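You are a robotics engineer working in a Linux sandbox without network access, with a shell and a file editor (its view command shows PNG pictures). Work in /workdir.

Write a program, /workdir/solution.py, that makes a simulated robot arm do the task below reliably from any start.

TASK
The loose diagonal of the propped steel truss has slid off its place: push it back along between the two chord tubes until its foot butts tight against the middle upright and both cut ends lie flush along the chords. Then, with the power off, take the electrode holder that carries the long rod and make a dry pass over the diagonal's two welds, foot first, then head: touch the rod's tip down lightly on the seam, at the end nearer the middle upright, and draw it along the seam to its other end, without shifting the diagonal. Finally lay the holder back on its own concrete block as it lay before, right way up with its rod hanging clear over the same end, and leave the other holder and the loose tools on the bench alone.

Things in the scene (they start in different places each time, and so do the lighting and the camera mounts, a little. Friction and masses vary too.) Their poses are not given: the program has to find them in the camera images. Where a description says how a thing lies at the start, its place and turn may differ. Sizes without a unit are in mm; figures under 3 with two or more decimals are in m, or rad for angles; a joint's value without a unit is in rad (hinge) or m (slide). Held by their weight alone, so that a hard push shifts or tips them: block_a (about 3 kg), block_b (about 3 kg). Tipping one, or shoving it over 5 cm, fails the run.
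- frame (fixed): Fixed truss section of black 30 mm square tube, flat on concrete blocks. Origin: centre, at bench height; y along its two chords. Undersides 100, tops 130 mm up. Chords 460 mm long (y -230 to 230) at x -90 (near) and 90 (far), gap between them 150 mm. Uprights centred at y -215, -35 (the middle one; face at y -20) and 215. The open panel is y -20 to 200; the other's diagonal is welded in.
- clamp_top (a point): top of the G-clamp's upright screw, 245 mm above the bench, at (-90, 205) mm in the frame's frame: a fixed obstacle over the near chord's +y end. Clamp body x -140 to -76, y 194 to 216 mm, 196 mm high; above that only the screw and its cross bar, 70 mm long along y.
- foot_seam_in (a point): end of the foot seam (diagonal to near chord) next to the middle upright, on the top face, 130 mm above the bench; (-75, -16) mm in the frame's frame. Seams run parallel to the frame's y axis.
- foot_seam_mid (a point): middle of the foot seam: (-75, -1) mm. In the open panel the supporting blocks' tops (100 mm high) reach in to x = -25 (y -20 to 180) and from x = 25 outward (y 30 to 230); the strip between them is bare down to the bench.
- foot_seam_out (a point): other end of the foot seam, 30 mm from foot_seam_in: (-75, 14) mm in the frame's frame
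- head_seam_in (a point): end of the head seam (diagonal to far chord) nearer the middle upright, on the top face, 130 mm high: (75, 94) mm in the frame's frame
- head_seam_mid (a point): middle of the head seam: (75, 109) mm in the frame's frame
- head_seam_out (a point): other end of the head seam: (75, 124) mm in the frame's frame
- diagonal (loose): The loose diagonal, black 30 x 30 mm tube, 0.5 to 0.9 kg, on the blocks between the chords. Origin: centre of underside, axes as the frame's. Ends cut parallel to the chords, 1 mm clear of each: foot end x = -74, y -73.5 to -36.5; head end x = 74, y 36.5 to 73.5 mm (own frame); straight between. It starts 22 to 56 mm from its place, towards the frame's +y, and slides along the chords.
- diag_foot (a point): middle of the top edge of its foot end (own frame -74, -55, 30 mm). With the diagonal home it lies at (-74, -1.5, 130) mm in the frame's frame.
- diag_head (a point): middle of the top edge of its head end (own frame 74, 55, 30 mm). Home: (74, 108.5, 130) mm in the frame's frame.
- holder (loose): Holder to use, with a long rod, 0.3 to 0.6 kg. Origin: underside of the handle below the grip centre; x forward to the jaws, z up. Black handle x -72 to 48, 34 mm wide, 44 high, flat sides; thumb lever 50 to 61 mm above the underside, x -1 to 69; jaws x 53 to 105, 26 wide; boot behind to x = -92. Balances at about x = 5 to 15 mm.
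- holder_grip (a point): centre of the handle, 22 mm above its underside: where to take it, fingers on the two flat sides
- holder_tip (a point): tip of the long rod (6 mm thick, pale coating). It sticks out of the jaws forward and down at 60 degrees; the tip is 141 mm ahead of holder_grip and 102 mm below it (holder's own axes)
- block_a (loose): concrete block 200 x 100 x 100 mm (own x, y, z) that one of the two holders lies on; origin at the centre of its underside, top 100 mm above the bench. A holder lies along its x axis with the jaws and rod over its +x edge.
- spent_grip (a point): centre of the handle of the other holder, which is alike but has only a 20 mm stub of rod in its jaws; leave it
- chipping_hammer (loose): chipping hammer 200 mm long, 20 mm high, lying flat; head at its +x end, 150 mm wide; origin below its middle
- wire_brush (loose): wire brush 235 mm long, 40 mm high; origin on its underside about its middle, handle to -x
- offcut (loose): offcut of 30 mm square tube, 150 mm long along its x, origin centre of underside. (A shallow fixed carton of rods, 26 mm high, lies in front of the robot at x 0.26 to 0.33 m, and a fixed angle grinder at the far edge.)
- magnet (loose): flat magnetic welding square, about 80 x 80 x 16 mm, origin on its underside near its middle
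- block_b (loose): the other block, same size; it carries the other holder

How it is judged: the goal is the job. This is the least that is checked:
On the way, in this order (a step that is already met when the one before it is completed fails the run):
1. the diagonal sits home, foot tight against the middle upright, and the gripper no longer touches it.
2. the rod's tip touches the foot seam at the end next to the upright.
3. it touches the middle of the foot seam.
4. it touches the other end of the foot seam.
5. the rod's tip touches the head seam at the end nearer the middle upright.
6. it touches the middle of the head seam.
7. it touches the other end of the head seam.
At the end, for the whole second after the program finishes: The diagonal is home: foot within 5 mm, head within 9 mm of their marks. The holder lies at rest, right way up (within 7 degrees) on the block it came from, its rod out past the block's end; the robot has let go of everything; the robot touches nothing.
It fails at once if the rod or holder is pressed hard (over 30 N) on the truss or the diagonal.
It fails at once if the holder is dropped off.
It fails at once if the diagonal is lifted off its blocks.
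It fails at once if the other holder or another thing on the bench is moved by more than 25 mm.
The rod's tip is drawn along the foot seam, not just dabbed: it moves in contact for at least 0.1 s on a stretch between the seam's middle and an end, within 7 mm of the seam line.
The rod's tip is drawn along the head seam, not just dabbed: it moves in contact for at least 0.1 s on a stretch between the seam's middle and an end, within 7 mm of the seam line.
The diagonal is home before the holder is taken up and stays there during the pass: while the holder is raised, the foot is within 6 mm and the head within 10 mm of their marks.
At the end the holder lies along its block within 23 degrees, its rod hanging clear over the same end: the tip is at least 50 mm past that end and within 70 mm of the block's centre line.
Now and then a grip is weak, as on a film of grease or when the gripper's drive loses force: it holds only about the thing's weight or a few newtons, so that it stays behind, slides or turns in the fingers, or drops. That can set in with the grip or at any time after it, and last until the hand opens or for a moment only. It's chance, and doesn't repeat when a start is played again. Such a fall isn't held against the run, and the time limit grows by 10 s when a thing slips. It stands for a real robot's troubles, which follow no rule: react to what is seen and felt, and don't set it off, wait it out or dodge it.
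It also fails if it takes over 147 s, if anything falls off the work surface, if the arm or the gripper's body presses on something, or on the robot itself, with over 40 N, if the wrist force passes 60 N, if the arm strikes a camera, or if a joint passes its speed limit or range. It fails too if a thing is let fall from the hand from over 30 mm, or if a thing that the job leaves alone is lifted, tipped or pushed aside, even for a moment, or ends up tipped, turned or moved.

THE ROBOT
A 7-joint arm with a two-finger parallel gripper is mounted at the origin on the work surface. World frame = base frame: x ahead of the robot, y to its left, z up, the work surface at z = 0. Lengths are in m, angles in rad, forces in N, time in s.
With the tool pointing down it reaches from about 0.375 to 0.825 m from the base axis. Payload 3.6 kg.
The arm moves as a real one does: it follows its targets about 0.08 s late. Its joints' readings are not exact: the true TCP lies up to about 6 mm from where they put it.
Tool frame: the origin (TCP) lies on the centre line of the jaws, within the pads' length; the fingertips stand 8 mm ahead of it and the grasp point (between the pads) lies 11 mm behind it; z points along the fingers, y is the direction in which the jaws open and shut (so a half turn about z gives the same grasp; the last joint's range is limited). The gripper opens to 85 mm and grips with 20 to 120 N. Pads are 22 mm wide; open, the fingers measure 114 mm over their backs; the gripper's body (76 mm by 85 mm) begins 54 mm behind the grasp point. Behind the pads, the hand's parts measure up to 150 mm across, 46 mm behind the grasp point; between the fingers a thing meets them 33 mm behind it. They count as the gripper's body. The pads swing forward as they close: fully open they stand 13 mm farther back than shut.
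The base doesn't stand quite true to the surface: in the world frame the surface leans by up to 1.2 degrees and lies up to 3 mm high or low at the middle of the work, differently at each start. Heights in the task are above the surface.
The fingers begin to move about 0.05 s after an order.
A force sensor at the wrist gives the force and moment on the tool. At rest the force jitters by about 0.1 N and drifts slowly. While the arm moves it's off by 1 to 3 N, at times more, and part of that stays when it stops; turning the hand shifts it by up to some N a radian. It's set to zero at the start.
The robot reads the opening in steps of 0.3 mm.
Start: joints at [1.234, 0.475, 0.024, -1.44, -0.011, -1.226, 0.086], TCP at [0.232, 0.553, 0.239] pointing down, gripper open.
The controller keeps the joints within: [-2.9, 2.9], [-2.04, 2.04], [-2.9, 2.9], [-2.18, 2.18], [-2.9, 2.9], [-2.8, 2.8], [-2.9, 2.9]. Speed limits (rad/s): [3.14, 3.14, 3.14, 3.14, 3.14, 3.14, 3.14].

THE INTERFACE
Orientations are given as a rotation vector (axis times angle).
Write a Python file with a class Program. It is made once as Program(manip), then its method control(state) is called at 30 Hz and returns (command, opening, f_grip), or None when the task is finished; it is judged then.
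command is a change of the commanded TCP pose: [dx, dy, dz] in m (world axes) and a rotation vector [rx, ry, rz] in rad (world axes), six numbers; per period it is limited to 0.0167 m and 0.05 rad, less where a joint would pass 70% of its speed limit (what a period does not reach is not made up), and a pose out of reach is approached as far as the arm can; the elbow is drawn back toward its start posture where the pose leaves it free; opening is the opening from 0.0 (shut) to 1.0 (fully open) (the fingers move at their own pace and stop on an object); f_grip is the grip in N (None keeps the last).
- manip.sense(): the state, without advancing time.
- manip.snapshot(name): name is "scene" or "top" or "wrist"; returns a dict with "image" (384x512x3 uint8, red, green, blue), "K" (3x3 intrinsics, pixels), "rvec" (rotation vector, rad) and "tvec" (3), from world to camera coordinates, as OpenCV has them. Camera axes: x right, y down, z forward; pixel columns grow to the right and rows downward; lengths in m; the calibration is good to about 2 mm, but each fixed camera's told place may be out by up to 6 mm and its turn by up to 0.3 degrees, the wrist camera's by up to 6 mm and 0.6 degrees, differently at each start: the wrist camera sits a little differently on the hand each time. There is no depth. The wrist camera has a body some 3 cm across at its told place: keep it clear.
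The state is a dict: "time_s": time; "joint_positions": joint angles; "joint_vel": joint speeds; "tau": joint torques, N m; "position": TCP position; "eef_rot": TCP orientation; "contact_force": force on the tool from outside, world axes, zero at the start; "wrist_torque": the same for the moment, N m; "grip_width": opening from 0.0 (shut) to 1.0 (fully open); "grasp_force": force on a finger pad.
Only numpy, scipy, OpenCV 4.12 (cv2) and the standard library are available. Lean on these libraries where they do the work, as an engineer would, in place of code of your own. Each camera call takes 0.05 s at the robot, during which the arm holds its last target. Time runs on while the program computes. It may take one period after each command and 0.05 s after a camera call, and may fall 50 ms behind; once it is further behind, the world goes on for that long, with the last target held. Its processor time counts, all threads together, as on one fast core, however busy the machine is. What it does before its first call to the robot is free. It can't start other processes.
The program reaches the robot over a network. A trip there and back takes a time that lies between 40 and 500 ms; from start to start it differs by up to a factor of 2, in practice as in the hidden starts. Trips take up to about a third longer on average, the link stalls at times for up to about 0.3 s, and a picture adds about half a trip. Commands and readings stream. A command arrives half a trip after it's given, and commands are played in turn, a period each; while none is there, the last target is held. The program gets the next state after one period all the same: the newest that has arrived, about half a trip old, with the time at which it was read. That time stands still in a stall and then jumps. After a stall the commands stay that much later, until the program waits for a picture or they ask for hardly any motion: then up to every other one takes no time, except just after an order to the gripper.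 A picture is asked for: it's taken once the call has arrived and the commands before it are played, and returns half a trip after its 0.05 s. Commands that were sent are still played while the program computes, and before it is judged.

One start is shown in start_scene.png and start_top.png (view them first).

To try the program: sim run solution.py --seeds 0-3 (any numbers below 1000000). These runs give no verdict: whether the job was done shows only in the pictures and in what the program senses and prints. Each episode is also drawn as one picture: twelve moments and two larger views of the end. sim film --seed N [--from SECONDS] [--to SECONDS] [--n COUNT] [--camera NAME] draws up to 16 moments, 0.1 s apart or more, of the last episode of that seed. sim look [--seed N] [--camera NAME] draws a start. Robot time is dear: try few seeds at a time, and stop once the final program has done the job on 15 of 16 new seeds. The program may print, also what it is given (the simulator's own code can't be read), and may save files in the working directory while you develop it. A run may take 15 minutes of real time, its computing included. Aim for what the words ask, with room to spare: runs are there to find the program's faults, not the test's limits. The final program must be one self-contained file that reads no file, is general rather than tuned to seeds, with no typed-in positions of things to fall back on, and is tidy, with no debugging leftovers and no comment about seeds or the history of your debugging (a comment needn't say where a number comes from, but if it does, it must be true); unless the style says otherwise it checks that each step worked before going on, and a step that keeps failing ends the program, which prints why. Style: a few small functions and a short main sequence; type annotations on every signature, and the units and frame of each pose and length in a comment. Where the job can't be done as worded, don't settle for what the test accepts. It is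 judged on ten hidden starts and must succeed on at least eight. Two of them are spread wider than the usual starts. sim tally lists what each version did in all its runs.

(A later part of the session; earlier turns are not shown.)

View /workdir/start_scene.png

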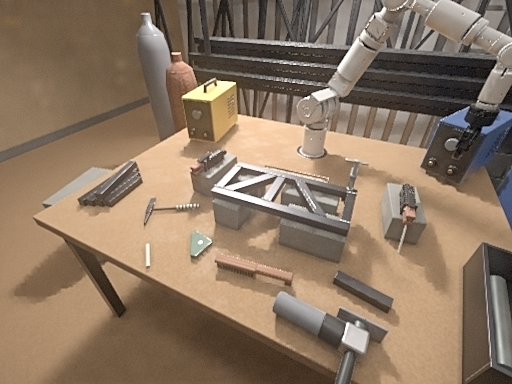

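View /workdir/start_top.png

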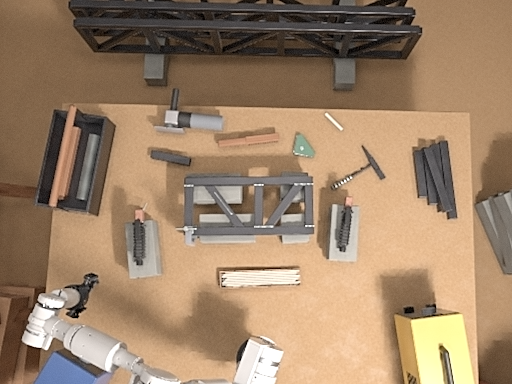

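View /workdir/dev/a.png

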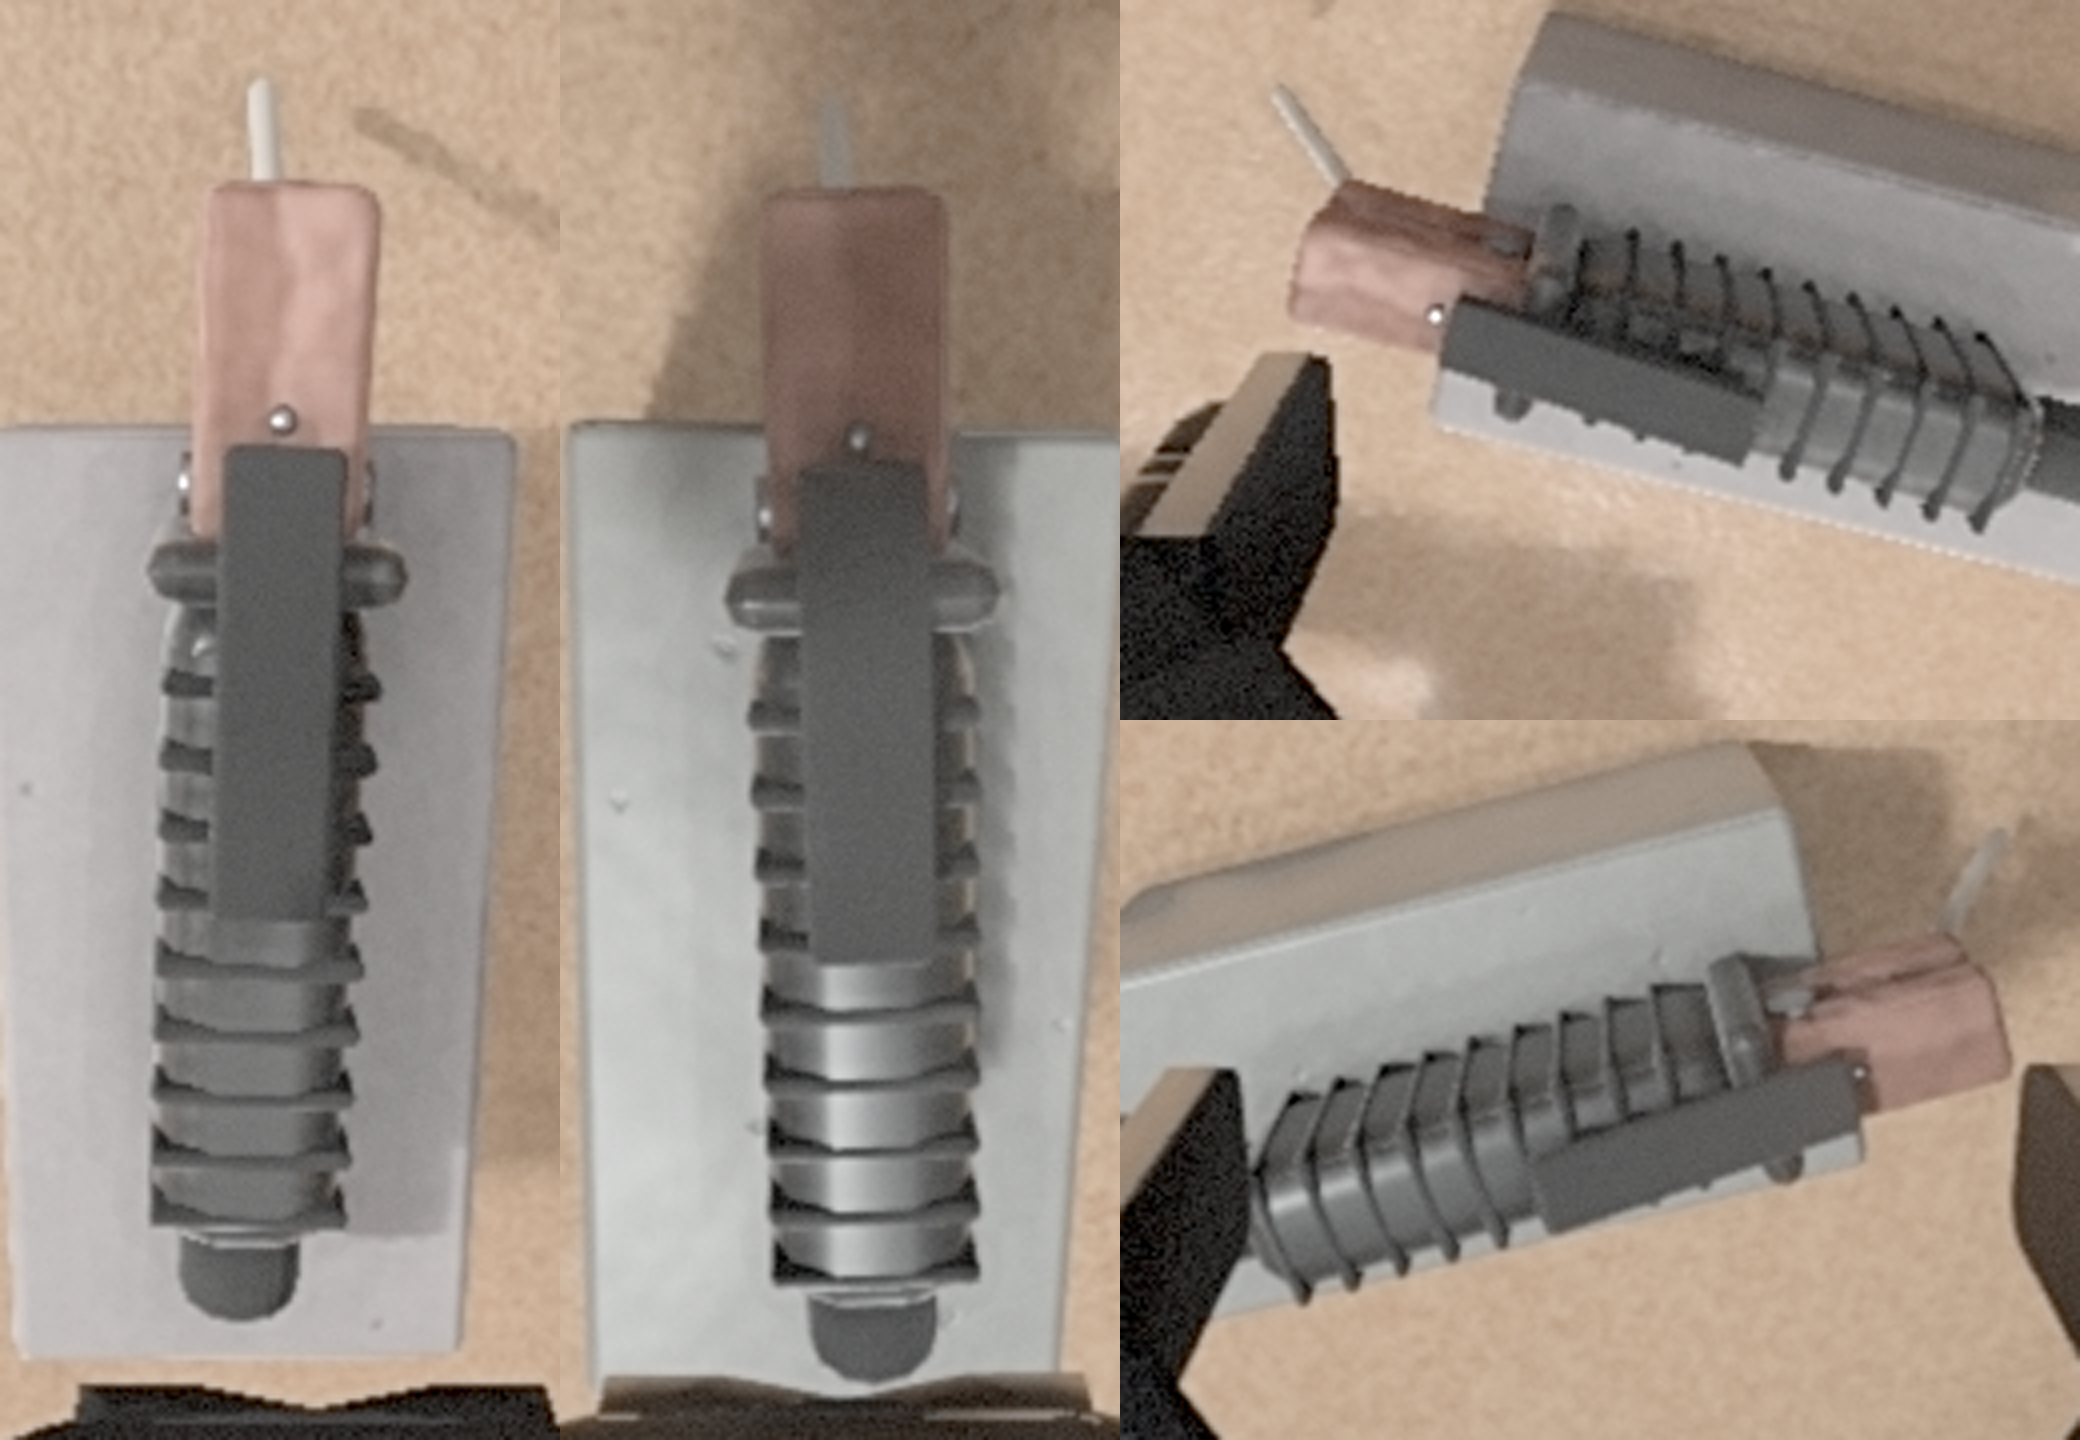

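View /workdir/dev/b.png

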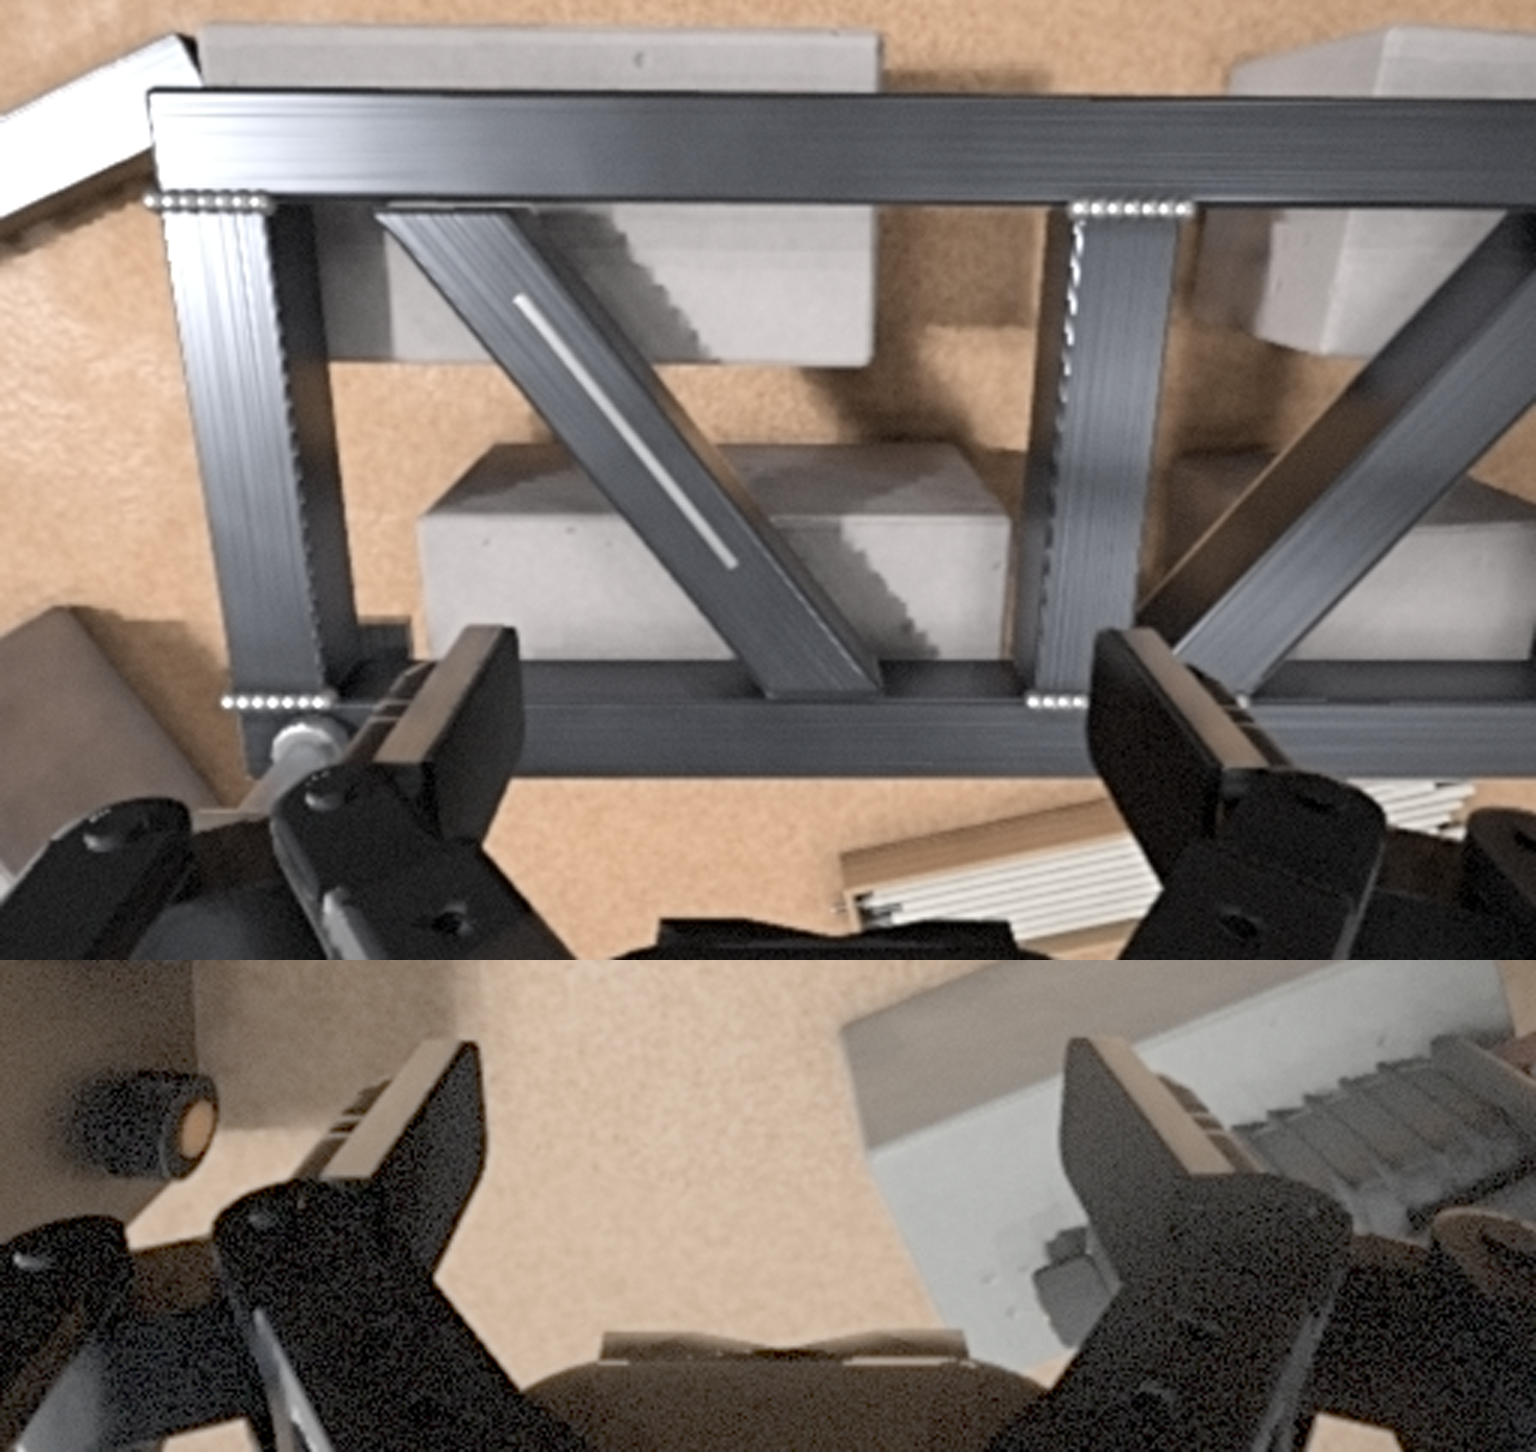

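```bash
cd /workdir; cat > dev/fit.py <<'E'
import numpy as np, cv2, pickle, glob, time
from scipy.spatial.transform import Rotation as Rot
from scipy.optimize import least_squares
from numpy.linalg import inv,norm
np.set_printoptions(precision=2,suppress=True,linewidth=200)
MM=1e-3
def se3(t=(0,0,0),r=(0,0,0)):
    T=np.eye(4);T[:3,:3]=cv2.Rodrigues(np.array(r,float))[0];T[:3,3]=t;return T
def app(T,p): return p@T[:3,:3].T+T[:3,3]
def edge(a,b,n1=(0,0,0),n2=(0,0,0),step=5):
    a,b=np.array(a,float),np.array(b,float);L=norm(b-a);n=max(2,int(L/step))
    p=a+np.outer((np.arange(n)+.5)/n,b-a)
    return np.stack([p*MM]+[np.tile(v,(n,1)) for v in((b-a)/L,n1,n2)],1)
def bar(a,b,w,z0,z1,step=5,sides=(-1,1)):
    a,b=np.array([*a,0.]),np.array([*b,0.]);Z=np.array([0,0,1.]);n=np.cross(Z,b-a)/norm(b-a)
    return np.vstack([edge(a+s*n*w/2+z*Z,b+s*n*w/2+z*Z,s*n,u*Z,step) for s in sides for z,u in((z0,-1),(z1,1))])
def tube(a,b,sides=(-1,1),z=100,r=.4): return bar(a,b,30-2*r,z+r,z+30-r,6,sides)
TRUSS=np.vstack([tube((-90,-225),(-90,185),[1]),tube((90,-225),(90,225),[-1]),tube((-90,-190),(-90,-90),[-1]),tube((-90,30),(-90,180),[-1]),
  tube((90,-150),(90,-58),[1]),tube((90,-10),(90,85),[1]),tube((90,150),(90,190),[1])]+[tube((-60,y),(65,y)) for y in(-215,-35,215)])
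DIAG=tube((-52,-38.6),(52,38.6),z=0)
PADS=np.vstack([e for s in(-1,1) for e in(edge((8,s*42.5,-5),(-8,s*42.5,-5),step=1),edge((-11,s*42.5,-10),(-11,s*42.5,-36),step=1.5),edge((11,s*43.5,-5),(11,s*48.5,-5),step=.5))])
class View:
    def __init__(s,sh,st):
        s.rgb=sh['image'];s.K=sh['K'];s.hand=se3(st['position'],st['eef_rot'])
        s.told=inv(s.hand)@inv(se3(sh['tvec'],sh['rvec']))
        f=cv2.GaussianBlur(np.sqrt(s.rgb.astype(np.float32)+4),(0,0),0.9)
        f=np.dstack([f.mean(2),1.5*(f[...,0]-f[...,2]),2*(f[...,0]+f[...,2]-2*f[...,1])])
        s.gx=cv2.Sobel(f,-1,1,0,scale=1/8);s.gy=cv2.Sobel(f,-1,0,1,scale=1/8)
    def px(s,P):
        q=P@s.K.T;return q[...,:2]/q[...,2:]
    def outline(s,E,T,mask=True):
        P=app(T,E[:,0]);R=T[:3,:3]
        ok=((E[:,2]@R.T*P).sum(1)*(E[:,3]@R.T*P).sum(1)<=0)&(P[:,2]>.03)
        uv=s.px(P);t=s.px(P+1e-4*E[:,1]@R.T)-uv;n=t[:,::-1]*[1,-1]/norm(t,axis=1,keepdims=True)
        ok&=(abs(uv-[256,192])<[250,187]).all(1)
        if mask: ok&=(uv[:,1]<232)|((abs(uv[:,0]-256)<s.gap)&(uv[:,1]<335))
        return E[ok,0],uv[ok],n[ok]
    gap=65
    def strength(s,uv,n):
        uv=uv.astype(np.float32)
        g=cv2.remap(s.gx,uv,None,cv2.INTER_LINEAR)*n[:,None,:1]+cv2.remap(s.gy,uv,None,cv2.INTER_LINEAR)*n[:,None,1:]
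        return norm(g,axis=2)
def search(v,E,T,moves,mask=True):
    P,uv,n=v.outline(E,T,mask)
    Ts=T@moves
    Q=np.einsum('kij,pj->pki',Ts[:,:3,:3],P,optimize=True)+Ts[:,:3,3]
    sc=np.minimum(v.strength(v.px(Q),n),0.8).mean(0)
    return moves[sc.argmax()],sc.max()
def grid(*axes):
    g=np.stack(np.meshgrid(*axes),-1).reshape(-1,6);T=np.tile(np.eye(4),(len(g),1,1))
    T[:,:3,3]=g[:,:3];T[:,:3,:3]=Rot.from_rotvec(g[:,3:]).as_matrix();return T
def span(h,s): return np.arange(-h,h+s/2,s)
def match(v,E,T,reach,mask):
    P,uv,n=v.outline(E,T,mask);d=np.arange(-reach,reach+.1,.25)
    S=v.strength(uv[:,None]+d[:,None]*n[:,None],n)
    k=(S*np.exp(-.5*(d/reach)**2)).argmax(1)
    S=cv2.GaussianBlur(S,(0,1),2)
    pk=np.zeros_like(S);pk[:,1:-1]=S[:,1:-1]*(S[:,1:-1]>=S[:,2:])*(S[:,1:-1]>S[:,:-2])
    k=(np.minimum(pk,1.0+.1*pk)*np.exp(-.5*(d/reach)**2)).argmax(1);ok=pk[np.arange(len(k)),k]>0.15
    return P[ok],(uv+d[k,None]*n)[ok],n[ok],len(P)
def refine(items,sig,reaches=(6,4,3),x=None):
    sig=np.array(sig);x=np.zeros(len(sig)) if x is None else x/sig
    for reach in reaches:
        ms=[match(v,E,f(x*sig),reach,mask) for v,E,f,mask in items]
        def res(x): return np.concatenate([((v.px(app(f(x*sig),P))-uv)*n).sum(1) for (v,E,f,_),(P,uv,n,_) in zip(items,ms)]+[0.5*x])
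        x=least_squares(res,x,loss='cauchy',f_scale=reach/4,max_nfev=10).x
    r=res(x)[:-len(x)]
    return x*sig,(abs(r)<1).sum()/sum(m[3] for m in ms),np.median(abs(r))
def draw(v,L,k=2):
    im=cv2.resize(v.rgb[...,::-1],None,fx=k,fy=k,interpolation=cv2.INTER_CUBIC)
    for E,T,mask in L:
        for p in v.outline(E,T,mask)[1]: cv2.circle(im,tuple(np.round(((p+.5)*k-.5)*8).astype(int)),8,(0,255,0),-1,shift=3)
    return im
def calib(v):
    T=inv(v.told);m,sc=search(v,PADS,T,grid(*[span(.008,.001)]*3,0,0,0),False)
    x,q,med=refine([(v,PADS,lambda x:T@m@se3(x),False)],[.003]*3,(3,2))
    return inv(T@m@se3(x)),q,med
def load(f):
    shots,log,info=pickle.load(open(f,'rb'))
    return {t:View(sh,st) for t,c,sh,st in shots if c=='wrist'},info
def par(T): return np.r_[T[:3,3]*1e3,Rot.from_matrix(T[:3,:3]).as_rotvec()*57.3]
if __name__=='__main__':
  ims=[]
  for f in sorted(glob.glob('dev/q_*')):
    V,(fr,b)=load(f);print('told',par(V['start'].told),V['start'].K.ravel())
    for t in('start','h0_a','h0_c','f_a','h1_b'):
        C,q,med=calib(V[t]);print(t,par(V[t].told),par(C),q,med)
    ims.append(draw(V[t],[(PADS,inv(C),False)]))
    F=se3([fr[0],fr[1],0],[0,0,fr[2]]);v=V['f_a'];t0=time.time()
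    m,sc=search(v,TRUSS,inv(v.hand@C)@F,grid(span(.02,.002),span(.02,.002),0,0,0,span(.04,.01)));F=F@m;print(par(m),sc,time.time()-t0)
    F=F@se3([0,0,.13]);D=se3([0,0,-.13])
    for t in('f_a','f_b','f_c','f_d','f_e','press'):
        v=V[t];v.gap=65 if t<'f_d' else 0;W=inv(v.hand@C)@F
        x,q,med=refine([(v,TRUSS,lambda x:W@se3(x[:3],x[3:])@D,True)],[.01]*3+[.02]*3,(8,6,4,3))
        G=F@se3(x[:3],x[3:]);print(t,par(G),round(q,2),round(med,2),v.hand[2,3]-.008)
        if t=='f_a':F=G
        if t in('f_b','f_c'):ims.append(draw(v,[(TRUSS,inv(v.hand@C)@G@D,True)]))
  cv2.imwrite('dev/a.png',np.hstack([np.vstack(ims[:3]),np.vstack(ims[3:6])]))
E
python3 dev/fit.py
```

View /workdir/dev/a.png

```text
told [  67.21   -5.37 -133.2   -12.3   -12.33   89.34] [320.34   0.   253.85   0.   320.34 189.25   0.     0.     1.  ]
start [  67.21   -5.37 -133.2   -12.3   -12.33   89.34] [  72.18   -1.47 -131.88  -12.3   -12.33   89.34] 0.5813953488372093 0.2575477923833033
h0_a [  66.98   -6.92 -132.89  -12.3   -12.33   89.24] [  70.71   -2.31 -129.6   -12.3   -12.33   89.24] 0.4883720930232558 0.17502180400292422
h0_c [  66.84   -5.78 -133.24  -12.31  -12.32   89.28] [  71.86   -1.5  -131.95  -12.31  -12.32   89.28] 0.5116279069767442 0.1377849807858322
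f_a [  67.11   -5.53 -133.46  -12.28  -12.31   89.31] [  68.93   -1.39 -132.08  -12.28  -12.31   89.31] 0.6395348837209303 0.06971398714130825
h1_b [  67.23   -5.29 -133.83  -12.33  -12.26   89.32] [  71.17   -1.19 -130.64  -12.33  -12.26   89.32] 0.4418604651162791 0.09254563415509462
[ 8.   -6.    0.    0.    0.    1.72] 0.4770541970679988 0.274874210357666
f_a [627.82 -46.1  124.51  -0.06   0.03  11.99] 0.69 0.58 0.32500798240699175
f_b [628.68 -48.04 122.42   0.73   0.38  12.13] 0.73 0.48 0.25620293789228055
f_c [629.38 -48.06 123.04   1.47   1.57  11.32] 0.66 0.46 0.25568359262966245
f_d [627.98 -45.42 125.93   0.67  -0.53  12.17] 0.64 0.68 0.25581125820485145
f_e [630.45 -46.31 113.91  -5.7   -3.07  10.33] 0.81 0.26 0.15100574240061965
press [629.93 -48.49 120.62   4.37  -1.06  12.59] 0.76 0.28 0.12867546066124586
told [  67.2    -5.39 -133.21  -12.31  -12.33   89.33] [320.34   0.   253.85   0.   320.34 189.25   0.     0.     1.  ]
start [  67.2    -5.39 -133.21  -12.31  -12.33   89.33] [  74.48   -6.55 -133.7   -12.31  -12.33   89.33] 0.5581395348837209 0.18578735819490932
h0_a [  67.07   -6.34 -133.87  -12.2   -12.31   89.28] [  74.15   -6.32 -134.03  -12.2   -12.31   89.28] 0.5697674418604651 0.2052767722055972
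h0_c [  67.1    -5.27 -133.01  -12.36  -12.34   89.35] [  74.21   -6.45 -133.68  -12.36  -12.34   89.35] 0.5232558139534884 0.12483130316036649
f_a [  65.6    -8.75 -133.26  -12.33  -12.36   88.99] [  73.88   -6.77 -133.59  -12.33  -12.36   88.99] 0.5232558139534884 0.17435144103550065
h1_b [  66.82   -5.53 -133.    -12.35  -12.37   89.3 ] [  74.2    -6.5  -133.6   -12.35  -12.37   89.3 ] 0.5581395348837209 0.23519423288639033
[-4.   -0.    0.    0.    0.   -0.57] 0.7012875241030307 0.15698504447937012
f_a [539.33  83.95 127.74   0.54   0.04 -10.72] 0.8 0.28 0.32535907372805317
f_b [538.11  86.81 126.18   0.84  -0.04 -10.4 ] 0.75 0.2 0.25612549082684793
f_c [537.38  87.21 129.34   1.38  -0.53 -10.39] 0.67 0.41 0.2561112896873633
f_d [538.82  87.64 128.91   0.84   0.33 -10.38] 0.89 0.21 0.2560602007044639
f_e [539.28  87.68 129.47   0.64   2.29 -10.33] 0.97 0.07 0.15097270843862315
press [539.55  86.35 114.27  -0.13  -7.01 -10.37] 0.96 0.04 0.12950014261154894
```

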